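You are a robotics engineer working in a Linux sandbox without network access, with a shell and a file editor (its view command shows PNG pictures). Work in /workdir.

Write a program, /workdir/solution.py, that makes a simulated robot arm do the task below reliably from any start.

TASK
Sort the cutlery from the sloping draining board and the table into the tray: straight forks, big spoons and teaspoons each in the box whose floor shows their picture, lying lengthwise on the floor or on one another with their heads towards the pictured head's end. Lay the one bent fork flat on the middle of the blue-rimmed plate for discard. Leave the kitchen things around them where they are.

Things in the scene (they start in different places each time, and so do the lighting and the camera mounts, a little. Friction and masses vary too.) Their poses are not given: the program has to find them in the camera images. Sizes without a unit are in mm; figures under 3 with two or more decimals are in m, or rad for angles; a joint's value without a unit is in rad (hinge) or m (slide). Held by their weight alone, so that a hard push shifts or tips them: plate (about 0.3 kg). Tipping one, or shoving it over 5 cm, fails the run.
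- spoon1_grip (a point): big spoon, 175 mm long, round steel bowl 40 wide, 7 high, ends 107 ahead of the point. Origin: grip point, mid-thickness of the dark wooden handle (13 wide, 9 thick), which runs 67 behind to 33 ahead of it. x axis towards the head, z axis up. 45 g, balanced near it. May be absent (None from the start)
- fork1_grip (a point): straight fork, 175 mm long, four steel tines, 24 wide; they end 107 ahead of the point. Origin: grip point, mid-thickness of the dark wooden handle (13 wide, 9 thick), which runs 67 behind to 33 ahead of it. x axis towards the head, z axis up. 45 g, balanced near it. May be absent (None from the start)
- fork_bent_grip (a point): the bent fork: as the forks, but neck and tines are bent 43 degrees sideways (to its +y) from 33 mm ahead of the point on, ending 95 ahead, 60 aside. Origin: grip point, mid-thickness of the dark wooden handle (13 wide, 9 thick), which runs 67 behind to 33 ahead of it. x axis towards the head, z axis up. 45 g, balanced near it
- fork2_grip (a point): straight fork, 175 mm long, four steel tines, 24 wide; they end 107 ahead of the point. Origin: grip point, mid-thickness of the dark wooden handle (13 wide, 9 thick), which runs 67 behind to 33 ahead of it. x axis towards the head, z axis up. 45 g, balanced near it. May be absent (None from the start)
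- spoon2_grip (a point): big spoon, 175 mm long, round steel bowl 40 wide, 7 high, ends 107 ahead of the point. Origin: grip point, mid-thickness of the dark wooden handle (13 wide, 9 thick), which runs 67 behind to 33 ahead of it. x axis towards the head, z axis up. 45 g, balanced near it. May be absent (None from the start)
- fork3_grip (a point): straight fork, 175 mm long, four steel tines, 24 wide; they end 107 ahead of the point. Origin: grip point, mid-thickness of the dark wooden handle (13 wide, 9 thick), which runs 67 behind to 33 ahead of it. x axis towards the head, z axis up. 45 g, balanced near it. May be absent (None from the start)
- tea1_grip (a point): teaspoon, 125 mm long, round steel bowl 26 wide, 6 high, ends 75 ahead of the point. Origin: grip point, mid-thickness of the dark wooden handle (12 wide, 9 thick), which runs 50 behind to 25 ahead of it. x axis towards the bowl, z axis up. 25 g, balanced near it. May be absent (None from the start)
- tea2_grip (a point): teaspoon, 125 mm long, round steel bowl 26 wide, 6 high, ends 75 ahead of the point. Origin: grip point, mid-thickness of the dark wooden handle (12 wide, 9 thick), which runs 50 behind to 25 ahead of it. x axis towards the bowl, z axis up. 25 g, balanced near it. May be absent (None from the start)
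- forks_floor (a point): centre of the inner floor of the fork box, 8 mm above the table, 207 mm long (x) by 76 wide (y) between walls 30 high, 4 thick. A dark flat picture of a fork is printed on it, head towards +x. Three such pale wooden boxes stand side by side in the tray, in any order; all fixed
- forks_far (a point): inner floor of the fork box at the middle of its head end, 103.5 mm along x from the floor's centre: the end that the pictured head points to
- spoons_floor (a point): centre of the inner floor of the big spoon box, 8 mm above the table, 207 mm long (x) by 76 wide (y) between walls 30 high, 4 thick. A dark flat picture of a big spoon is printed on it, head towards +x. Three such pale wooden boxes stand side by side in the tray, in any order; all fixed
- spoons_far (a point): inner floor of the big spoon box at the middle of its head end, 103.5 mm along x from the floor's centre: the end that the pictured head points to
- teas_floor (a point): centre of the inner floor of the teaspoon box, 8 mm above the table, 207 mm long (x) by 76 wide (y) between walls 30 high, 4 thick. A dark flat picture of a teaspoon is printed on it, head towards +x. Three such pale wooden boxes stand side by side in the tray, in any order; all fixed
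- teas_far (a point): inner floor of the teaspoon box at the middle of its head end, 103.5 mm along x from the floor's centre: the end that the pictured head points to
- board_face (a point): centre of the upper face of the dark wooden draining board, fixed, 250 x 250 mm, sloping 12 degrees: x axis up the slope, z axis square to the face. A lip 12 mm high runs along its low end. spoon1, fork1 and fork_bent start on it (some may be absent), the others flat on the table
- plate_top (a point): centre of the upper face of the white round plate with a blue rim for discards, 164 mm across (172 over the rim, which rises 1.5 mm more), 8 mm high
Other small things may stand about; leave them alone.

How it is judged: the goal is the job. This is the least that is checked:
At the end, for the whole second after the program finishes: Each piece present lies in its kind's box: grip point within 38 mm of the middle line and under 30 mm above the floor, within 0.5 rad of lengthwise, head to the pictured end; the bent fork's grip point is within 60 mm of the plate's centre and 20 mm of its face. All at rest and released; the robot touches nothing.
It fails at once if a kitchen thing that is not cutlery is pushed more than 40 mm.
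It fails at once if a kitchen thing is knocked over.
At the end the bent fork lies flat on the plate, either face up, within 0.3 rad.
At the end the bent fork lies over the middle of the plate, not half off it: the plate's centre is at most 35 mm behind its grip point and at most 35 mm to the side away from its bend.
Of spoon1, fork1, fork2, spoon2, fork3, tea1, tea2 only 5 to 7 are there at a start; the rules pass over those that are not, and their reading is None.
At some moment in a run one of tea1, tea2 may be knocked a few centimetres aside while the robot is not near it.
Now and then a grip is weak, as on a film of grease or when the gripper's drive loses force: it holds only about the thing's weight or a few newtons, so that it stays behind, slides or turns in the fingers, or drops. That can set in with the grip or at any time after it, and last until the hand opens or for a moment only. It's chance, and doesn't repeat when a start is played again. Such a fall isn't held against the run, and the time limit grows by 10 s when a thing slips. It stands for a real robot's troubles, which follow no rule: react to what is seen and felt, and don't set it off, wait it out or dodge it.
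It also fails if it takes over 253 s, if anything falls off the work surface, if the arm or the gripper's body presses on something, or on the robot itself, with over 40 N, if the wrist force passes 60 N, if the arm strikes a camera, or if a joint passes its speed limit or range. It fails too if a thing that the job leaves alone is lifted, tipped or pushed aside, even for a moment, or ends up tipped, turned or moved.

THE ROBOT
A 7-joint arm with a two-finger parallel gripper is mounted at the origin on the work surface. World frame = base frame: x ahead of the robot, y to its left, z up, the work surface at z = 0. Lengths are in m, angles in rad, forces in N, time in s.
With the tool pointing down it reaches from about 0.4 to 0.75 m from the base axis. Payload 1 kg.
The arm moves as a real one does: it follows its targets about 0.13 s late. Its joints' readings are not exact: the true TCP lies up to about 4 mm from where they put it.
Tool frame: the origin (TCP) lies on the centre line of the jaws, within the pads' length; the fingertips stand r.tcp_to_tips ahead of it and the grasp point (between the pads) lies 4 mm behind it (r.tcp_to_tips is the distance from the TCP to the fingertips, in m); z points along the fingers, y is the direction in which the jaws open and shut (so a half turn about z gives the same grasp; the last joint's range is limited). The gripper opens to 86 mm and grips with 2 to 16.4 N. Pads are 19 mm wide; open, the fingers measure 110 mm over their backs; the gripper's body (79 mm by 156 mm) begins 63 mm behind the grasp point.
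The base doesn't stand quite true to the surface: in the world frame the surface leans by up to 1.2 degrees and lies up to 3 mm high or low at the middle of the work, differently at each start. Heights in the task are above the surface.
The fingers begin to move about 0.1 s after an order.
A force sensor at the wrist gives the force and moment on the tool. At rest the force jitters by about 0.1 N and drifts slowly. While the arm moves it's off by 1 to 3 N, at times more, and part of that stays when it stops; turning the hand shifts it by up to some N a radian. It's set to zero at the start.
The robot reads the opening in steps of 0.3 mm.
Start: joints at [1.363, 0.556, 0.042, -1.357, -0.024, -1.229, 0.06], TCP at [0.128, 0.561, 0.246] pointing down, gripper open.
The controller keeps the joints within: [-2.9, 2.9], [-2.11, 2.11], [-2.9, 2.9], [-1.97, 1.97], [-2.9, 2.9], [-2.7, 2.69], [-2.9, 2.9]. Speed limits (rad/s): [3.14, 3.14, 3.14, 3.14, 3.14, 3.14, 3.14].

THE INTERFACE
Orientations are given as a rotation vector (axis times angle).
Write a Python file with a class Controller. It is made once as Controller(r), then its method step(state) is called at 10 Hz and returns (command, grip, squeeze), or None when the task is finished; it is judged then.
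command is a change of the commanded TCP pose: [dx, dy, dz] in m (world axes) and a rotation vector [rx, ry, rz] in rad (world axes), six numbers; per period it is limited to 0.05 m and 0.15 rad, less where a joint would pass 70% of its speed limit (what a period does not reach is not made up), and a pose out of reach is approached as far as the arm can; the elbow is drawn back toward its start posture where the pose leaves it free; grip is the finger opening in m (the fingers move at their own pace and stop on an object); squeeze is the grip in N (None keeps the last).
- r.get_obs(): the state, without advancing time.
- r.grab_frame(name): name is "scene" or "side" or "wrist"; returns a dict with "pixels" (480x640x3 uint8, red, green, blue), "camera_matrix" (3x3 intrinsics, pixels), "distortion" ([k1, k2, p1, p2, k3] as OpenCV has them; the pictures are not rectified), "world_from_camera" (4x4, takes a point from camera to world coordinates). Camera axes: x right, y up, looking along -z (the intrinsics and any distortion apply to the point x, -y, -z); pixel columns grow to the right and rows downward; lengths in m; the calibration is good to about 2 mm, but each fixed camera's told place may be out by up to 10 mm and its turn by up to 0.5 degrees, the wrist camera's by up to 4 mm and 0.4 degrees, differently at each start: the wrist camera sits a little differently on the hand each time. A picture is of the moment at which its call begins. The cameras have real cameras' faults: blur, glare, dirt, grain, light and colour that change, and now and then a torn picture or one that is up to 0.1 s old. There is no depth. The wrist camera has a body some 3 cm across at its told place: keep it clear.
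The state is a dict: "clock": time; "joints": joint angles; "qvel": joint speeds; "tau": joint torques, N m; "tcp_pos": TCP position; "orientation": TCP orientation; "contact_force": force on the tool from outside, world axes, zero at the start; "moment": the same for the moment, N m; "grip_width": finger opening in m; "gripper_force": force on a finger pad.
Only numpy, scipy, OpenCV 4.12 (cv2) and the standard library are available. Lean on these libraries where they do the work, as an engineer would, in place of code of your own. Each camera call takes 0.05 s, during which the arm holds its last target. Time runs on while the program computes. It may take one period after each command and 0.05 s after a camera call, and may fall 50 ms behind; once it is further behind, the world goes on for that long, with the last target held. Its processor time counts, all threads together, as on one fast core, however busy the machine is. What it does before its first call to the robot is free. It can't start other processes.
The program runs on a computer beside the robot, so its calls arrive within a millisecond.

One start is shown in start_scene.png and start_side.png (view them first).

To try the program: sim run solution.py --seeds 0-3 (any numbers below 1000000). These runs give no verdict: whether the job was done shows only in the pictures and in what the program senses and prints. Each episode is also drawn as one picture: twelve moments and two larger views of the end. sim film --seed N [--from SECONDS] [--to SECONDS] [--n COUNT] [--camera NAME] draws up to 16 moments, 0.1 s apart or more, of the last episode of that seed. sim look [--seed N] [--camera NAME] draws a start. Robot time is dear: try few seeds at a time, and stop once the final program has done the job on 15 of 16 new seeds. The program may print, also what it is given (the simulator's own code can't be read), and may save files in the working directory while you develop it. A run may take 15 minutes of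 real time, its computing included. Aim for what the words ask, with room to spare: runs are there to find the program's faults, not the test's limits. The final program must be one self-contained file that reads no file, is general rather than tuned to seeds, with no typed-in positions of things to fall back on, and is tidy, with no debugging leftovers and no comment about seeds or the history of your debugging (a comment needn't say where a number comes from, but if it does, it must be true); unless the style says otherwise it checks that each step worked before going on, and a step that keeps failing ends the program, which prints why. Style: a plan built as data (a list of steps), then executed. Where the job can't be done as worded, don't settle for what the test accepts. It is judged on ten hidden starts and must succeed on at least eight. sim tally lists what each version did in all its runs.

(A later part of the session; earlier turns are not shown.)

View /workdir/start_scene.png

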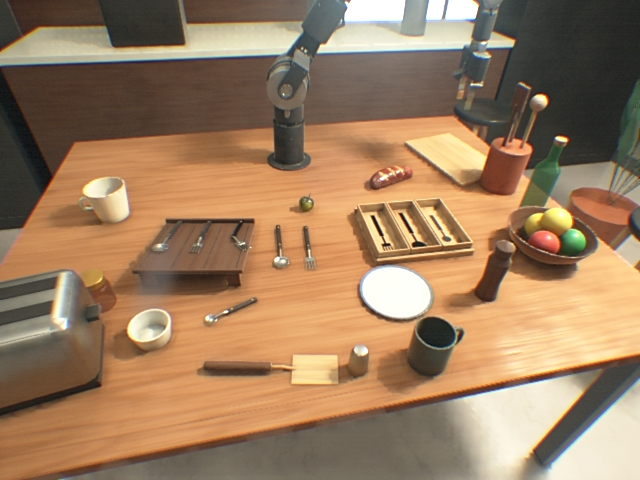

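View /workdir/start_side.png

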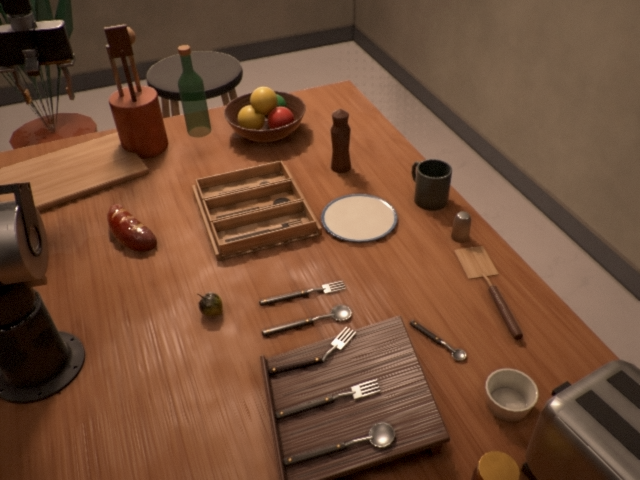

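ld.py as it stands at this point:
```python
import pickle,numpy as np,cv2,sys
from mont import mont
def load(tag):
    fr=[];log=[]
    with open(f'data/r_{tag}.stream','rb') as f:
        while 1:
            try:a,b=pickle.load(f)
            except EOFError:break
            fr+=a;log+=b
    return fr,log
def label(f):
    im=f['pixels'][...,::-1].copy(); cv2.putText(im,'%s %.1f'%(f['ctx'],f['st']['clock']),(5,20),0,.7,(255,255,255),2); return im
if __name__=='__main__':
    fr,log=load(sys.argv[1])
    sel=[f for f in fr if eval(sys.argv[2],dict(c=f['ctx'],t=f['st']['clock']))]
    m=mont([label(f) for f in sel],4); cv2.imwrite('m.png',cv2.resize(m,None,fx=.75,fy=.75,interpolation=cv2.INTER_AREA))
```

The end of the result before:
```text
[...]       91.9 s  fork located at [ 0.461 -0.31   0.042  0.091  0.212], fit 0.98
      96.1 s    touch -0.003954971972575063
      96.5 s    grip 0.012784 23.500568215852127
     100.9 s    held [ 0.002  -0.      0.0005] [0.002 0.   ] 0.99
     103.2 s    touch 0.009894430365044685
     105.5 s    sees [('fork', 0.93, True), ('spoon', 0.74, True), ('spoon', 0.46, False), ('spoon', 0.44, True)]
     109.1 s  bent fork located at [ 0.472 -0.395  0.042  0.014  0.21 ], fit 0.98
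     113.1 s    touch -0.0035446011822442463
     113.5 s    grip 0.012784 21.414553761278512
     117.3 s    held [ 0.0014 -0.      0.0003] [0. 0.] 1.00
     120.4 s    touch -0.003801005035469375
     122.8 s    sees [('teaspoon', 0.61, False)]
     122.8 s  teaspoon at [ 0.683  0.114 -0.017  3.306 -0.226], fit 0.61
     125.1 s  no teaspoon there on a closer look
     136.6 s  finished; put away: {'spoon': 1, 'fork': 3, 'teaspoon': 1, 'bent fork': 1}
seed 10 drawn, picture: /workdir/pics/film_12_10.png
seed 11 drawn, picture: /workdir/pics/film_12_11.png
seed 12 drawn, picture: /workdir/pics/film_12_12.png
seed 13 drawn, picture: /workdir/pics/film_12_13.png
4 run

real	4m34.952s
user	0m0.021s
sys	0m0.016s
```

```bash
cd /workdir; cat > lg.py <<'E'
import ld,sys,numpy as np
np.set_printoptions(suppress=True,precision=4,linewidth=200)
fr,log=ld.load(sys.argv[1])
for s in log:
    if float(sys.argv[2])<=s['clock']<=float(sys.argv[3]): print('%.1f'%s['clock'],s['ctx'],s['cmd'],s['tcp_pos'],s['contact_force'].round(1),s['moment'].round(2),'%.4f %.1f'%(s['grip_width'],s['gripper_force']))
E
python3 lg.py 9692 132.4 135; echo; python3 lg.py e054 134 136; echo;  python3 lg.py 14df 132.2 133.6; sim film --seed 10 --from 132.8 --to 135 --n 12 --camera wrist
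```

```text
132.5 grasp [ 0.4002 -0.379   0.0355 -0.0298  0.1917] [ 0.3987 -0.3786  0.034 ] [-0.6  1.8  9.3] [0.44 0.17 0.11] 0.0359 4.2
132.6 grasp [ 0.4002 -0.379   0.0355 -0.0298  0.1917] [ 0.3987 -0.3786  0.0339] [-1.6  2.4 13. ] [0.66 0.12 0.13] 0.0359 5.9
132.7 grasp [ 0.4002 -0.379   0.0355 -0.0298  0.1917] [ 0.3986 -0.3786  0.0339] [-1.6  2.5 12.9] [0.66 0.09 0.13] 0.0359 5.9
132.8 grasp [ 0.4001 -0.379   0.0361 -0.0298  0.1917] [ 0.3986 -0.3786  0.0339] [-1.5  2.5 12.8] [0.65 0.08 0.14] 0.0359 5.9
132.9 grasp [ 0.4    -0.379   0.0367 -0.0298  0.1917] [ 0.3987 -0.3786  0.0339] [-1.2  2.3 12.4] [0.59 0.08 0.11] 0.0359 5.7
133.0 grasp [ 0.3999 -0.379   0.0373 -0.0298  0.1917] [ 0.3986 -0.3786  0.0339] [-0.9  2.  11.9] [0.53 0.06 0.12] 0.0359 5.5
133.1 grasp [ 0.3997 -0.379   0.0379 -0.0298  0.1917] [ 0.3986 -0.3786  0.0339] [-0.9  1.6 11.7] [0.44 0.01 0.09] 0.0359 5.2
133.2 grasp [ 0.3997 -0.379   0.0379 -0.0298  0.1917] [ 0.3986 -0.3786  0.0339] [-0.5  1.3 11.3] [ 0.38 -0.02  0.06] 0.0359 5.0
133.3 grasp [ 0.3997 -0.379   0.0379 -0.0298  0.1917] [ 0.3986 -0.3786  0.0339] [-0.2  0.8 10.8] [ 0.33 -0.05  0.06] 0.0359 4.8
133.4 grasp [ 0.3997 -0.379   0.0379 -0.0298  0.1917] [ 0.3989 -0.3732  0.0337] [-0.5  8.3 15.5] [ 1.68 -0.3   0.29] 0.0248 7.0
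133.5 grasp [ 0.3997 -0.379   0.0379 -0.0298  0.1917] [ 0.3992 -0.3674  0.0337] [-2.2 12.  19.7] [ 2.4  -0.03  0.38] 0.0128 19.1
133.6 carry [ 0.3997 -0.379   0.04   -0.0298  0.1917] [ 0.3992 -0.3674  0.0337] [-1.5 12.3 19.8] [ 2.54 -0.1   0.47] 0.0128 18.9
133.7 carry [ 0.3997 -0.379   0.0457 -0.0298  0.1917] [ 0.3992 -0.3674  0.0337] [-0.9 12.1 17.7] [ 2.51 -0.22  0.46] 0.0128 18.0
133.8 carry [ 0.3992 -0.3697  0.0339 -0.0284  0.1843] [ 0.3992 -0.3697  0.0339] [0.3 3.  1. ] [0.29 0.19 0.07] 0.0128 16.0
133.9 withdraw [ 0.3992 -0.3697  0.0339 -0.0284  0.1843] [ 0.3981 -0.3755  0.037 ] [-0.1 -1.2  1.7] [-0.15  0.11 -0.05] 0.0128 15.9
134.0 withdraw [ 0.3992 -0.3697  0.0339 -0.0284  0.1843] [ 0.4009 -0.3693  0.0344] [-1.  -2.   2.1] [-0.2   0.29  0.03] 0.0128 16.3
134.1 withdraw [ 0.3992 -0.3697  0.0339 -0.0284  0.1843] [ 0.4013 -0.3694  0.0347] [ 1.1 -1.   2.9] [-0.21  0.04 -0.06] 0.0209 0.7
134.2 withdraw [ 0.3992 -0.3697  0.0339 -0.0284  0.1843] [ 0.4011 -0.3701  0.0347] [ 1.2 -1.   3.8] [-0.31 -0.04 -0.05] 0.0228 1.2
134.3 withdraw [ 0.3992 -0.3697  0.0363 -0.0284  0.1843] [ 0.4011 -0.3701  0.0347] [ 1.9 -1.7  4.5] [-0.31 -0.26 -0.08] 0.0228 1.6
134.4 withdraw [ 0.3992 -0.3697  0.0429 -0.0284  0.1843] [ 0.4011 -0.3702  0.0347] [ 2.9 -1.7  4.9] [-0.27 -0.41 -0.08] 0.0228 1.7
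134.5 withdraw [ 0.3992 -0.3697  0.0525 -0.0284  0.1843] [ 0.3987 -0.3681  0.0343] [ 1.5 -0.   1.6] [-0.03  0.07 -0.04] 0.0231 0.0
134.6 withdraw [ 0.3992 -0.3697  0.0642 -0.0284  0.1843] [ 0.3946 -0.3642  0.0365] [0.2 1.  0.8] [0.02 0.16 0.02] 0.0231 0.0
134.7 withdraw [ 0.3992 -0.3697  0.0769 -0.0284  0.1843] [ 0.3943 -0.3643  0.0466] [0.4 0.6 0.4] [-0.01  0.12  0.01] 0.0231 0.0
134.8 withdraw [ 0.3992 -0.3697  0.0897 -0.0284  0.1843] [ 0.3952 -0.3653  0.0589] [ 1.6 -0.2  1.7] [-0.02  0.1   0.02] 0.0231 0.0
134.9 withdraw [ 0.3992 -0.3697  0.1014 -0.0284  0.1843] [ 0.3969 -0.3671  0.0731] [0.9 0.  1.1] [-0.02  0.12 -0.01] 0.0231 0.0
135.0 withdraw [ 0.3992 -0.3697  0.111  -0.0284  0.1843] [ 0.3975 -0.3677  0.0863] [0.3 0.  0.7] [-0.01  0.1   0.01] 0.0231 0.0

134.1 grasp [ 0.4265 -0.3105  0.039  -0.1494  0.229 ] [ 0.4245 -0.3087  0.036 ] [-2.1  2.1  8.1] [0.42 0.25 0.12] 0.0359 3.9
134.2 grasp [ 0.4264 -0.3105  0.0396 -0.1494  0.229 ] [ 0.4245 -0.3087  0.036 ] [-2.3  2.1  8.1] [0.43 0.22 0.12] 0.0359 3.9
134.3 grasp [ 0.4262 -0.3105  0.0402 -0.1494  0.229 ] [ 0.4245 -0.3087  0.036 ] [-1.8  1.8  7.9] [0.36 0.2  0.08] 0.0359 3.7
134.4 grasp [ 0.4262 -0.3105  0.0402 -0.1494  0.229 ] [ 0.4245 -0.3087  0.036 ] [-1.6  1.6  7.2] [0.3  0.15 0.08] 0.0359 3.4
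134.5 grasp [ 0.4262 -0.3105  0.0402 -0.1494  0.229 ] [ 0.4245 -0.3087  0.036 ] [-1.4  1.   7.2] [0.23 0.13 0.05] 0.0359 3.2
134.6 grasp [ 0.4262 -0.3105  0.0402 -0.1494  0.229 ] [ 0.4253 -0.3035  0.0358] [-0.1  8.7 13.8] [ 1.81 -0.45  0.39] 0.0248 6.3
134.7 grasp [ 0.4262 -0.3105  0.0402 -0.1494  0.229 ] [ 0.426  -0.2988  0.0357] [-0.4 12.9 17.7] [ 2.52 -0.47  0.55] 0.0128 18.3
134.8 carry [ 0.4262 -0.3105  0.0424 -0.1494  0.229 ] [ 0.426  -0.2989  0.0357] [-0.8 12.9 17.7] [ 2.54 -0.44  0.55] 0.0128 18.7
134.9 carry [ 0.4262 -0.3105  0.048  -0.1494  0.229 ] [ 0.426  -0.2989  0.0357] [-0.  13.  15.4] [ 2.49 -0.5   0.54] 0.0128 17.3
135.0 carry [ 0.4249 -0.3065  0.0365 -0.1529  0.2235] [ 0.4249 -0.3065  0.0365] [ 0.2  0.  -0.6] [-0.09  0.15 -0.01] 0.0128 15.9
135.1 withdraw [ 0.4249 -0.3065  0.0365 -0.1529  0.2235] [ 0.4254 -0.3069  0.0401] [-0.2  2.1  1.3] [0.06 0.13 0.03] 0.0128 15.9
135.2 withdraw [ 0.4249 -0.3065  0.0365 -0.1529  0.2235] [ 0.4264 -0.3069  0.0389] [-0.6  0.3 -0.3] [0.02 0.17 0.02] 0.0128 15.9
135.3 withdraw [ 0.4249 -0.3065  0.0365 -0.1529  0.2235] [ 0.4266 -0.3084  0.0391] [ 0.1 -0.2  0.7] [0.   0.09 0.01] 0.0209 0.0
135.4 withdraw [ 0.4249 -0.3065  0.0365 -0.1529  0.2235] [ 0.4252 -0.3068  0.0377] [-0.   0.7  0.6] [-0.01  0.13  0.01] 0.0228 0.0
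135.5 withdraw [ 0.4249 -0.3065  0.0388 -0.1529  0.2235] [ 0.4247 -0.3065  0.037 ] [-0.3  1.   0.9] [-0.    0.11  0.02] 0.0228 0.0
135.6 withdraw [ 0.4249 -0.3065  0.0452 -0.1529  0.2235] [ 0.4243 -0.3061  0.0366] [0.  1.  0.6] [-0.    0.13  0.01] 0.0231 0.0
135.7 withdraw [ 0.4249 -0.3065  0.0545 -0.1529  0.2235] [ 0.4237 -0.3058  0.0367] [0.5 0.4 0.9] [-0.03  0.11  0.01] 0.0231 0.0
135.8 withdraw [ 0.4249 -0.3065  0.0659 -0.1529  0.2235] [ 0.4207 -0.3029  0.039 ] [-0.1  0.4 -0.3] [ 0.    0.16 -0.  ] 0.0231 0.0
135.9 withdraw [ 0.4249 -0.3065  0.0783 -0.1529  0.2235] [ 0.4204 -0.3026  0.0486] [-0.5  0.5  0.5] [0.   0.15 0.  ] 0.0231 0.0
136.0 withdraw [ 0.4249 -0.3065  0.0906 -0.1529  0.2235] [ 0.4216 -0.3037  0.0612] [-0.6  0.3  0.8] [-0.01  0.14  0.  ] 0.0231 0.0

132.2 grasp [ 0.4584 -0.3054  0.0436 -0.2101  0.2288] [ 0.457  -0.3045  0.0394] [-3.9  2.6 11.2] [0.58 0.31 0.15] 0.0359 5.6
132.3 grasp [ 0.4584 -0.3054  0.0436 -0.2101  0.2288] [ 0.457  -0.3045  0.0394] [-4.   2.6 10.5] [0.49 0.26 0.13] 0.0359 5.3
132.4 grasp [ 0.4584 -0.3054  0.0436 -0.2101  0.2288] [ 0.457  -0.3045  0.0394] [-3.9  2.  10.2] [0.42 0.22 0.1 ] 0.0359 5.1
132.5 grasp [ 0.4584 -0.3054  0.0436 -0.2101  0.2288] [ 0.4579 -0.3011  0.0394] [-3.5  5.5 13.6] [0.95 0.11 0.2 ] 0.0248 6.9
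132.6 grasp [ 0.4584 -0.3054  0.0436 -0.2101  0.2288] [ 0.4576 -0.3029  0.0394] [-1.9  4.8 11.5] [ 0.89 -0.07  0.21] 0.0128 21.0
132.7 carry [ 0.4584 -0.3054  0.0457 -0.2101  0.2288] [ 0.4576 -0.3029  0.0394] [-1.8  4.9 11.8] [ 0.92 -0.1   0.21] 0.0128 21.2
132.8 carry [ 0.4584 -0.3054  0.0514 -0.2101  0.2288] [ 0.4576 -0.3043  0.0395] [-2.1  0.7  8.2] [0.14 0.12 0.04] 0.0131 8.8
132.9 carry [ 0.4584 -0.3054  0.0594 -0.2101  0.2288] [ 0.4572 -0.304   0.0395] [-0.7 -0.6  0.2] [-0.02  0.15  0.02] 0.0131 0.9
133.0 carry [ 0.4584 -0.3054  0.0686 -0.2101  0.2288] [ 0.4565 -0.3009  0.0433] [-0.6  0.8 -0.6] [0.06 0.17 0.03] 0.0131 2.0
133.1 withdraw [ 0.4584 -0.3054  0.0686 -0.2101  0.2288] [ 0.4575 -0.3029  0.0534] [-0.2  0.4  1. ] [ 0.02  0.13 -0.  ] 0.0038 0.0
133.2 withdraw [ 0.4584 -0.3054  0.0686 -0.2101  0.2288] [ 0.4581 -0.3041  0.0632] [-0.7  0.1  0.9] [0.02 0.15 0.01] 0.0005 0.0
133.3 withdraw [ 0.4584 -0.3054  0.0686 -0.2101  0.2288] [ 0.458  -0.3042  0.0661] [-0.7  0.6  0.4] [0.03 0.13 0.01] 0.0117 0.0
133.4 withdraw [ 0.4584 -0.3054  0.0686 -0.2101  0.2288] [ 0.4574 -0.304   0.066 ] [-0.4  0.4  0.3] [0.02 0.14 0.01] 0.0215 0.0
133.5 withdraw [ 0.4584 -0.3054  0.0686 -0.2101  0.2288] [ 0.4571 -0.304   0.0661] [-0.7  0.3  0.1] [0.02 0.12 0.  ] 0.0228 0.0
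picture: /workdir/pics/part_0_10.png
```

```bash
cd /workdir; python3 lg.py 9692 130.9 132.6; echo; python3 lg.py 9692 25.0 28;echo;  python3 lg.py 9692 31.8 34.5
```

```text
131.0 grasp [ 0.395  -0.3789  0.0622 -0.0298  0.1917] [ 0.3954 -0.3824  0.0642] [0.2 0.4 0.1] [ 0.    0.11 -0.  ] 0.0359 0.0
131.1 grasp [ 0.395  -0.3789  0.0622 -0.0298  0.1917] [ 0.3957 -0.3815  0.063 ] [0.6 0.3 1. ] [-0.   0.1 -0. ] 0.0359 0.0
131.2 grasp [ 0.3958 -0.3789  0.0582 -0.0298  0.1917] [ 0.3958 -0.381   0.0626] [0.6 0.4 1.1] [-0.01  0.11  0.01] 0.0359 0.0
131.3 grasp [ 0.3966 -0.3789  0.0543 -0.0298  0.1917] [ 0.3956 -0.3807  0.0621] [0.8 0.3 1.4] [-0.01  0.13 -0.01] 0.0359 0.0
131.4 grasp [ 0.3973 -0.3789  0.0504 -0.0298  0.1917] [ 0.3955 -0.3789  0.0586] [0.6 0.6 0.5] [0.01 0.11 0.02] 0.0359 0.0
131.5 grasp [ 0.398  -0.379   0.047  -0.0298  0.1917] [ 0.3957 -0.3781  0.0541] [0.6 0.3 1.5] [0.   0.12 0.02] 0.0359 0.0
131.6 grasp [ 0.3985 -0.379   0.0444 -0.0298  0.1917] [ 0.3962 -0.3782  0.0502] [ 0.8 -0.2  1. ] [-0.02  0.13  0.01] 0.0359 0.0
131.7 grasp [ 0.3989 -0.379   0.0424 -0.0298  0.1917] [ 0.3967 -0.3782  0.0466] [0.6 0.7 1.3] [-0.02  0.1   0.01] 0.0359 0.0
131.8 grasp [ 0.3991 -0.379   0.041  -0.0298  0.1917] [ 0.3971 -0.3783  0.0439] [0.6 0.4 0.8] [-0.02  0.12 -0.01] 0.0359 0.0
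131.9 grasp [ 0.3994 -0.379   0.0395 -0.0298  0.1917] [ 0.3975 -0.3784  0.0419] [0.8 0.  1.1] [-0.03  0.12 -0.01] 0.0359 0.0
132.0 grasp [ 0.3997 -0.379   0.038  -0.0298  0.1917] [ 0.3977 -0.3785  0.0404] [0.6 0.1 1.5] [-0.02  0.13  0.01] 0.0359 0.0
132.1 grasp [ 0.4    -0.379   0.0366 -0.0298  0.1917] [ 0.398  -0.3785  0.0389] [0.8 0.3 1.2] [-0.02  0.12  0.  ] 0.0359 0.0
132.2 grasp [ 0.4003 -0.379   0.0351 -0.0298  0.1917] [ 0.3982 -0.3786  0.0374] [0.8 0.3 1.4] [-0.01  0.12  0.  ] 0.0359 0.0
132.3 grasp [ 0.4006 -0.379   0.0336 -0.0298  0.1917] [ 0.3984 -0.3786  0.0359] [0.6 0.6 1.3] [-0.    0.11  0.02] 0.0359 0.0
132.4 grasp [ 0.4009 -0.379   0.0321 -0.0298  0.1917] [ 0.3986 -0.3786  0.0344] [0.9 0.1 1.4] [-0.01  0.13  0.02] 0.0359 0.0
132.5 grasp [ 0.4002 -0.379   0.0355 -0.0298  0.1917] [ 0.3987 -0.3786  0.034 ] [-0.6  1.8  9.3] [0.44 0.17 0.11] 0.0359 4.2
132.6 grasp [ 0.4002 -0.379   0.0355 -0.0298  0.1917] [ 0.3987 -0.3786  0.0339] [-1.6  2.4 13. ] [0.66 0.12 0.13] 0.0359 5.9

25.1 grasp [ 0.451  -0.0252  0.0288 -0.0655  0.0234] [ 0.452  -0.0258  0.0372] [0.6 0.1 1.3] [-0.01 -0.01  0.  ] 0.0359 0.0
25.2 grasp [ 0.4511 -0.0252  0.0248 -0.0655  0.0234] [ 0.451  -0.0249  0.033 ] [0.2 0.3 0.6] [ 0.   -0.    0.01] 0.0359 0.0
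25.3 grasp [ 0.4512 -0.0252  0.0213 -0.0655  0.0234] [ 0.4503 -0.0246  0.0284] [ 0.7 -0.2  0.7] [0.01 0.02 0.01] 0.0359 0.0
25.4 grasp [ 0.4513 -0.0253  0.0187 -0.0655  0.0234] [ 0.4503 -0.0247  0.0243] [0.9 0.3 0.7] [-0.  0. -0.] 0.0359 0.0
25.5 grasp [ 0.4513 -0.0253  0.0167 -0.0655  0.0234] [ 0.4502 -0.0246  0.0207] [0.6 0.4 1.2] [-0.01 -0.02  0.01] 0.0359 0.0
25.6 grasp [ 0.4513 -0.0253  0.0152 -0.0655  0.0234] [ 0.4502 -0.0247  0.018 ] [0.5 0.2 0.6] [-0.    0.01  0.02] 0.0359 0.0
25.7 grasp [ 0.4514 -0.0253  0.0137 -0.0655  0.0234] [ 0.4503 -0.0247  0.016 ] [0.4 0.6 0.9] [-0.03 -0.    0.01] 0.0359 0.0
25.8 grasp [ 0.4514 -0.0253  0.0122 -0.0655  0.0234] [ 0.4503 -0.0248  0.0144] [0.2 0.1 0.8] [-0.    0.01  0.02] 0.0359 0.0
25.9 grasp [ 0.4514 -0.0253  0.0107 -0.0655  0.0234] [ 0.4504 -0.0248  0.0129] [0.8 0.5 1.2] [-0.01  0.01 -0.  ] 0.0359 0.0
26.0 grasp [ 0.4515 -0.0253  0.0092 -0.0655  0.0234] [ 0.4504 -0.0249  0.0115] [0.5 0.3 0.9] [-0.03 -0.    0.  ] 0.0359 0.0
26.1 grasp [ 0.4515 -0.0253  0.0077 -0.0655  0.0234] [ 0.4504 -0.0249  0.01  ] [0.7 0.8 1.2] [-0.03  0.01 -0.02] 0.0359 0.0
26.2 grasp [ 0.4514 -0.0253  0.0108 -0.0655  0.0234] [ 0.4504 -0.0249  0.0096] [-0.9  1.2 11.7] [0.33 0.38 0.03] 0.0359 5.3
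26.3 grasp [ 0.4514 -0.0253  0.0108 -0.0655  0.0234] [ 0.4504 -0.0249  0.0096] [-1.6  1.9 16.4] [0.47 0.47 0.04] 0.0359 7.6
26.4 grasp [ 0.4514 -0.0253  0.0108 -0.0655  0.0234] [ 0.4504 -0.025   0.0096] [-1.9  1.9 16. ] [0.49 0.48 0.03] 0.0359 7.6
26.5 grasp [ 0.4514 -0.0253  0.0114 -0.0655  0.0234] [ 0.4504 -0.025   0.0096] [-1.4  1.9 15.7] [0.49 0.43 0.02] 0.0359 7.5
26.6 grasp [ 0.4514 -0.0253  0.012  -0.0655  0.0234] [ 0.4504 -0.0249  0.0096] [-1.3  1.8 15.3] [0.46 0.39 0.04] 0.0359 7.3
26.7 grasp [ 0.4514 -0.0253  0.0126 -0.0655  0.0234] [ 0.4504 -0.0249  0.0096] [-0.5  1.8 15.1] [0.44 0.3  0.03] 0.0359 7.1
26.8 grasp [ 0.4514 -0.0253  0.0132 -0.0655  0.0234] [ 0.4504 -0.0249  0.0096] [-0.6  1.4 14.2] [0.42 0.22 0.03] 0.0359 6.8
26.9 grasp [ 0.4514 -0.0253  0.0132 -0.0655  0.0234] [ 0.4504 -0.0249  0.0096] [ 0.1  1.6 13.9] [0.36 0.13 0.02] 0.0359 6.4
27.0 grasp [ 0.4514 -0.0253  0.0132 -0.0655  0.0234] [ 0.4504 -0.0249  0.0096] [ 0.4  1.2 13.5] [0.34 0.05 0.03] 0.0359 6.2
27.1 grasp [ 0.4514 -0.0253  0.0132 -0.0655  0.0234] [ 0.4506 -0.0234  0.0096] [ 0.9  3.6 11.2] [ 0.58 -0.04 -0.  ] 0.0248 5.0
27.2 grasp [ 0.4514 -0.0253  0.0132 -0.0655  0.0234] [ 0.4505 -0.0247  0.0096] [ 1.1  2.2 10.7] [ 0.42 -0.03 -0.01] 0.0128 20.1
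27.3 carry [ 0.4514 -0.0253  0.0152 -0.0655  0.0234] [ 0.4505 -0.0247  0.0096] [ 1.2  2.3 11. ] [ 0.44 -0.04  0.  ] 0.0128 20.2
27.4 carry [ 0.4514 -0.0253  0.0207 -0.0655  0.0234] [ 0.4504 -0.0249  0.0096] [1.6 0.7 8.8] [ 0.12 -0.06  0.01] 0.0128 13.0
27.5 carry [ 0.4514 -0.0253  0.0287 -0.0655  0.0234] [ 0.4479 -0.0246  0.0099] [0.6 0.8 0.3] [-0.02  0.   -0.01] 0.0128 7.9
27.6 carry [ 0.4514 -0.0253  0.0385 -0.0655  0.0234] [ 0.447  -0.0237  0.0145] [0.9 0.8 0.2] [ 0.01 -0.01 -0.  ] 0.0128 8.9
27.7 carry [ 0.4514 -0.0253  0.0491 -0.0655  0.0234] [ 0.4456 -0.0252  0.0233] [-0.1 -0.   0.5] [-0.01  0.06  0.02] 0.0128 16.0
27.8 carry [ 0.4514 -0.0253  0.0597 -0.0655  0.0234] [ 0.4476 -0.0251  0.0342] [0.6 0.5 0.8] [ 0.   -0.01 -0.04] 0.0128 16.0
27.9 carry [ 0.4514 -0.0253  0.0695 -0.0655  0.0234] [ 0.4491 -0.0249  0.0456] [0.9 0.9 0.2] [ 0.   -0.01  0.01] 0.0128 16.0
28.0 carry [ 0.4514 -0.0253  0.0775 -0.0655  0.0234] [ 0.4496 -0.0248  0.0565] [0.4 0.2 0.2] [0.   0.02 0.01] 0.0128 16.0

31.8 lay [ 0.4661  0.2397  0.0265 -0.1038  0.    ] [0.4658 0.2394 0.0295] [0.8 0.2 0.6] [-0.02  0.01  0.03] 0.0128 16.0
31.9 lay [ 0.4661  0.2397  0.025  -0.1038  0.    ] [0.466  0.2394 0.0282] [0.6 0.5 1.4] [-0.04 -0.04  0.01] 0.0128 16.0
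32.0 lay [ 0.4661  0.2397  0.0235 -0.1038  0.    ] [0.4663 0.2395 0.0269] [0.7 0.4 1.7] [-0.03 -0.12  0.01] 0.0128 16.0
32.1 lay [ 0.4661  0.2397  0.022  -0.1038  0.    ] [0.4662 0.2395 0.0253] [0.3 0.7 2. ] [-0.02 -0.1  -0.  ] 0.0128 16.0
32.2 lay [ 0.4661  0.2397  0.0205 -0.1038  0.    ] [0.466  0.2395 0.0236] [0.2 0.2 1.6] [-0.02 -0.11  0.01] 0.0128 16.0
32.3 lay [ 0.4661  0.2397  0.019  -0.1038  0.    ] [0.4658 0.2395 0.022 ] [0.3 0.3 1.9] [-0.01 -0.12  0.02] 0.0128 16.0
32.4 lay [ 0.4661  0.2397  0.0175 -0.1038  0.    ] [0.4658 0.2394 0.0205] [0.  0.5 1.7] [-0.02 -0.11  0.01] 0.0128 16.0
32.5 lay [ 0.4661  0.2397  0.021  -0.1038  0.    ] [0.4662 0.2395 0.0198] [-0.8  0.7  7.9] [-0.    0.12 -0.  ] 0.0128 16.0
32.6 lay [ 0.4661  0.2397  0.021  -0.1038  0.    ] [0.4662 0.2395 0.0198] [-2.   0.6 11.1] [-0.01  0.27  0.  ] 0.0128 16.0
32.7 lay [ 0.4661  0.2397  0.021  -0.1038  0.    ] [0.4662 0.2395 0.0198] [-2.1  0.4 11.1] [0.   0.31 0.01] 0.0128 16.0
32.8 lay [ 0.4661  0.2397  0.0216 -0.1038  0.    ] [0.4665 0.2395 0.0198] [-1.2  0.5 10.8] [0.01 0.23 0.01] 0.0128 16.0
32.9 lay [ 0.4661  0.2397  0.0222 -0.1038  0.    ] [0.4665 0.2395 0.0198] [-1.2  0.4 11.2] [ 0.01  0.2  -0.01] 0.0128 16.0
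33.0 lay [ 0.4661  0.2397  0.0228 -0.1038  0.    ] [0.4665 0.2395 0.0198] [-1.2  0.7 11.1] [ 0.04  0.17 -0.01] 0.0128 16.0
33.1 lay [ 0.4661  0.2397  0.0234 -0.1038  0.    ] [0.4665 0.2395 0.0198] [-1.2  0.8 11.2] [ 0.06  0.13 -0.02] 0.0128 16.0
33.2 lay [ 0.4661  0.2397  0.0234 -0.1038  0.    ] [0.4665 0.2395 0.0198] [-0.4  1.   9.4] [0.07 0.02 0.01] 0.0128 16.0
33.3 lay [ 0.4661  0.2397  0.0234 -0.1038  0.    ] [0.4665 0.2395 0.0198] [-0.   0.8  6.7] [ 0.09 -0.08 -0.01] 0.0128 16.0
33.4 lay [ 0.4661  0.2397  0.0234 -0.1038  0.    ] [0.4652 0.2377 0.019 ] [0.5 0.6 1.5] [-0.06 -0.09  0.02] 0.0207 0.4
33.5 lay [ 0.4661  0.2397  0.0234 -0.1038  0.    ] [0.4644 0.2379 0.0193] [0.2 0.5 0.6] [-0. -0. -0.] 0.0228 0.0
33.6 lay [ 0.4661  0.2397  0.0256 -0.1038  0.    ] [0.4645 0.2395 0.0206] [0.7 0.7 1.4] [ 0.   -0.01  0.01] 0.0228 0.0
33.7 lay [ 0.4661  0.2397  0.0312 -0.1038  0.    ] [0.465  0.239  0.0219] [0.8 0.4 0.8] [-0.02 -0.02 -0.  ] 0.0231 0.0
33.8 lay [ 0.4661  0.2397  0.0392 -0.1038  0.    ] [0.4647 0.239  0.0244] [0.7 0.3 0.6] [ 0.   -0.03  0.02] 0.0231 0.0
33.9 lay [ 0.4661  0.2397  0.0484 -0.1038  0.    ] [0.4642 0.2385 0.0295] [1.1 0.6 0.5] [-0.01 -0.01  0.  ] 0.0231 0.0
34.0 lay [ 0.4661  0.2397  0.0576 -0.1038  0.    ] [0.463  0.2382 0.0367] [1.1 0.6 0.7] [-0.01 -0.01  0.  ] 0.0231 0.0
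34.1 lay [ 0.4661  0.2397  0.0656 -0.1038  0.    ] [0.4633 0.2383 0.0457] [0.9 0.2 1.7] [-0.02 -0.03  0.  ] 0.0231 0.0
34.2 lay [ 0.4661  0.2397  0.0713 -0.1038  0.    ] [0.4646 0.2393 0.0553] [0.  0.8 2. ] [-0.01 -0.02  0.01] 0.0231 0.0
34.3 lay [ 0.4661  0.2397  0.0734 -0.1038  0.    ] [0.4652 0.2396 0.0635] [0.5 0.5 1.4] [-0.03  0.01  0.01] 0.0231 0.0
34.4 inspect [ 0.4668  0.2397  0.0788 -0.1038  0.    ] [0.4655 0.2398 0.0694] [0.4 0.3 1.6] [ 0.01 -0.02 -0.01] 0.0231 0.0
```

```bash
cd /workdir; cat > exp3tail.py <<'E'

np.set_printoptions(suppress=True,precision=1,linewidth=220)
class Controller(Controller):
    def run(s):
        a=s.arm; a.opening=.036
        yield from a.move(np.array([.3,.4,.33,.8,0]))
        for spot in ([.47,-.06,.008,0,0],[.76,-.05,.008,.9,0],[.41,-.35,.036,0,.2]):
          g=np.array(spot,float)
          yield from a.move(shifted(g,up=.1))
          for mode in ('r3','r2','p6','p9','slow'):
            yield from a.move(shifted(g,up=.02),.3); yield from a.settle()
            free=a.force; up=axes(g)[:,2]; gap=.02
            while True:
                gap-=(1.5 if mode!='slow' or gap>c+.004 else .7)*MM
                yield from a._command(shifted(g,up=gap))
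                if (a.force-free)@up>3: break
            c=local(g,a.measured)[2]; p0=a.measured; tr=[]
            def rec(): d=local(p0,a.measured)*1e3; tr.append('%.0fN/%.1f'%((a.force-free)@up,d[2]))
            if mode[0]=='r':
                h=c+2*MM
                for i in range(8):
                    h+=int(mode[1])*MM; yield from a._command(shifted(g,up=h)); rec()
                    if (a.force-free)@up<4: break
            elif mode[0]=='p':
                for i in range(2): yield from a._command(shifted(g,up=c+int(mode[1])*MM)); rec()
            tr.append('|')
            for i in range(6): yield from a._command(shifted(g,up=c+2.5*MM)); rec()
            print(mode,'%.1f'%(c*1e3),*tr,local(p0,a.measured)*1e3)
          yield from a.move(level(g,.15))
E
cat solution.py exp3tail.py > exp3.py; sim run exp3.py --seeds 10
```

```text
seed 10: ran (53.1 s)
  peaks (forces smoothed over 0.04 s; joint_speed as a share of its limit): {'wrist_N': 11.2, 'joint_speed': 0.43}
  printed:
    r3 10.0 7N/-0.1 1N/0.1 | -0N/1.4 -1N/1.0 -1N/1.4 -1N/1.0 -0N/1.3 -1N/1.2 [0.1 0.6 1.2]
    r2 9.9 9N/-0.1 2N/0.1 | -0N/0.6 -0N/0.8 0N/0.9 1N/1.8 1N/2.4 0N/2.5 [-1.3  0.9  2.5]
    p6 9.8 9N/-0.1 -0N/0.3 | -0N/1.2 -0N/0.9 0N/1.3 -0N/1.6 -0N/2.1 -0N/2.5 [-0.7  0.6  2.5]
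    p9 9.8 9N/-0.1 -0N/1.2 | 1N/3.7 -1N/2.7 0N/3.3 -0N/3.2 -1N/3.2 -0N/3.5 [0.1 0.5 3.5]
    slow 9.8 | 6N/-0.0 4N/-0.0 3N/0.1 -0N/0.3 -1N/1.4 -1N/2.4 [-1.6  1.   2.4]
    r3 -4.4 6N/-0.0 5N/-0.0 1N/0.1 | 1N/2.1 0N/1.6 0N/1.6 -0N/1.9 0N/1.4 1N/2.1 [-0.1 -0.1  2.1]
    r2 -4.5 8N/-0.0 6N/-0.0 2N/0.1 | 0N/0.1 1N/0.1 1N/0.1 -0N/0.2 -0N/1.2 -0N/1.9 [-0.6  0.3  1.9]
    p6 -4.4 7N/-0.0 5N/0.0 | 4N/0.0 3N/0.0 3N/0.1 1N/0.1 -0N/0.1 0N/0.9 [-1.   0.8  0.9]
    p9 -4.4 7N/-0.0 0N/0.2 | -0N/0.9 -0N/0.8 -0N/0.7 -0N/0.9 -0N/0.6 -0N/1.9 [-0.9  0.1  1.9]
    slow -4.3 | 3N/-0.0 3N/-0.0 3N/0.0 3N/0.0 2N/0.0 2N/0.0 [-0.1  0.1  0. ]
    r3 1.1 9N/-0.0 0N/0.1 | 1N/1.7 -0N/1.2 -0N/1.8 -0N/1.3 0N/1.8 -0N/1.5 [-0.7 -0.5  1.5]
    r2 1.1 6N/-0.0 2N/0.0 | 0N/0.6 -0N/0.6 -0N/0.8 -0N/1.7 -0N/2.3 -0N/2.6 [-0.2  0.1  2.6]
    p6 1.1 5N/-0.0 -0N/0.3 | 0N/1.9 -0N/1.5 0N/1.9 -1N/1.6 -1N/2.1 -1N/2.6 [0.  0.2 2.6]
    p9 1.1 6N/0.0 -0N/1.7 | 1N/4.7 -0N/3.7 1N/4.3 1N/4.1 0N/4.1 0N/3.5 [0.4 0.  3.5]
    slow 1.1 | 7N/-0.0 7N/-0.0 6N/-0.0 5N/-0.0 5N/-0.0 5N/-0.0 [-0.  0. -0.]
seed 10 drawn, picture: /workdir/pics/film_13_10.png
1 run
```

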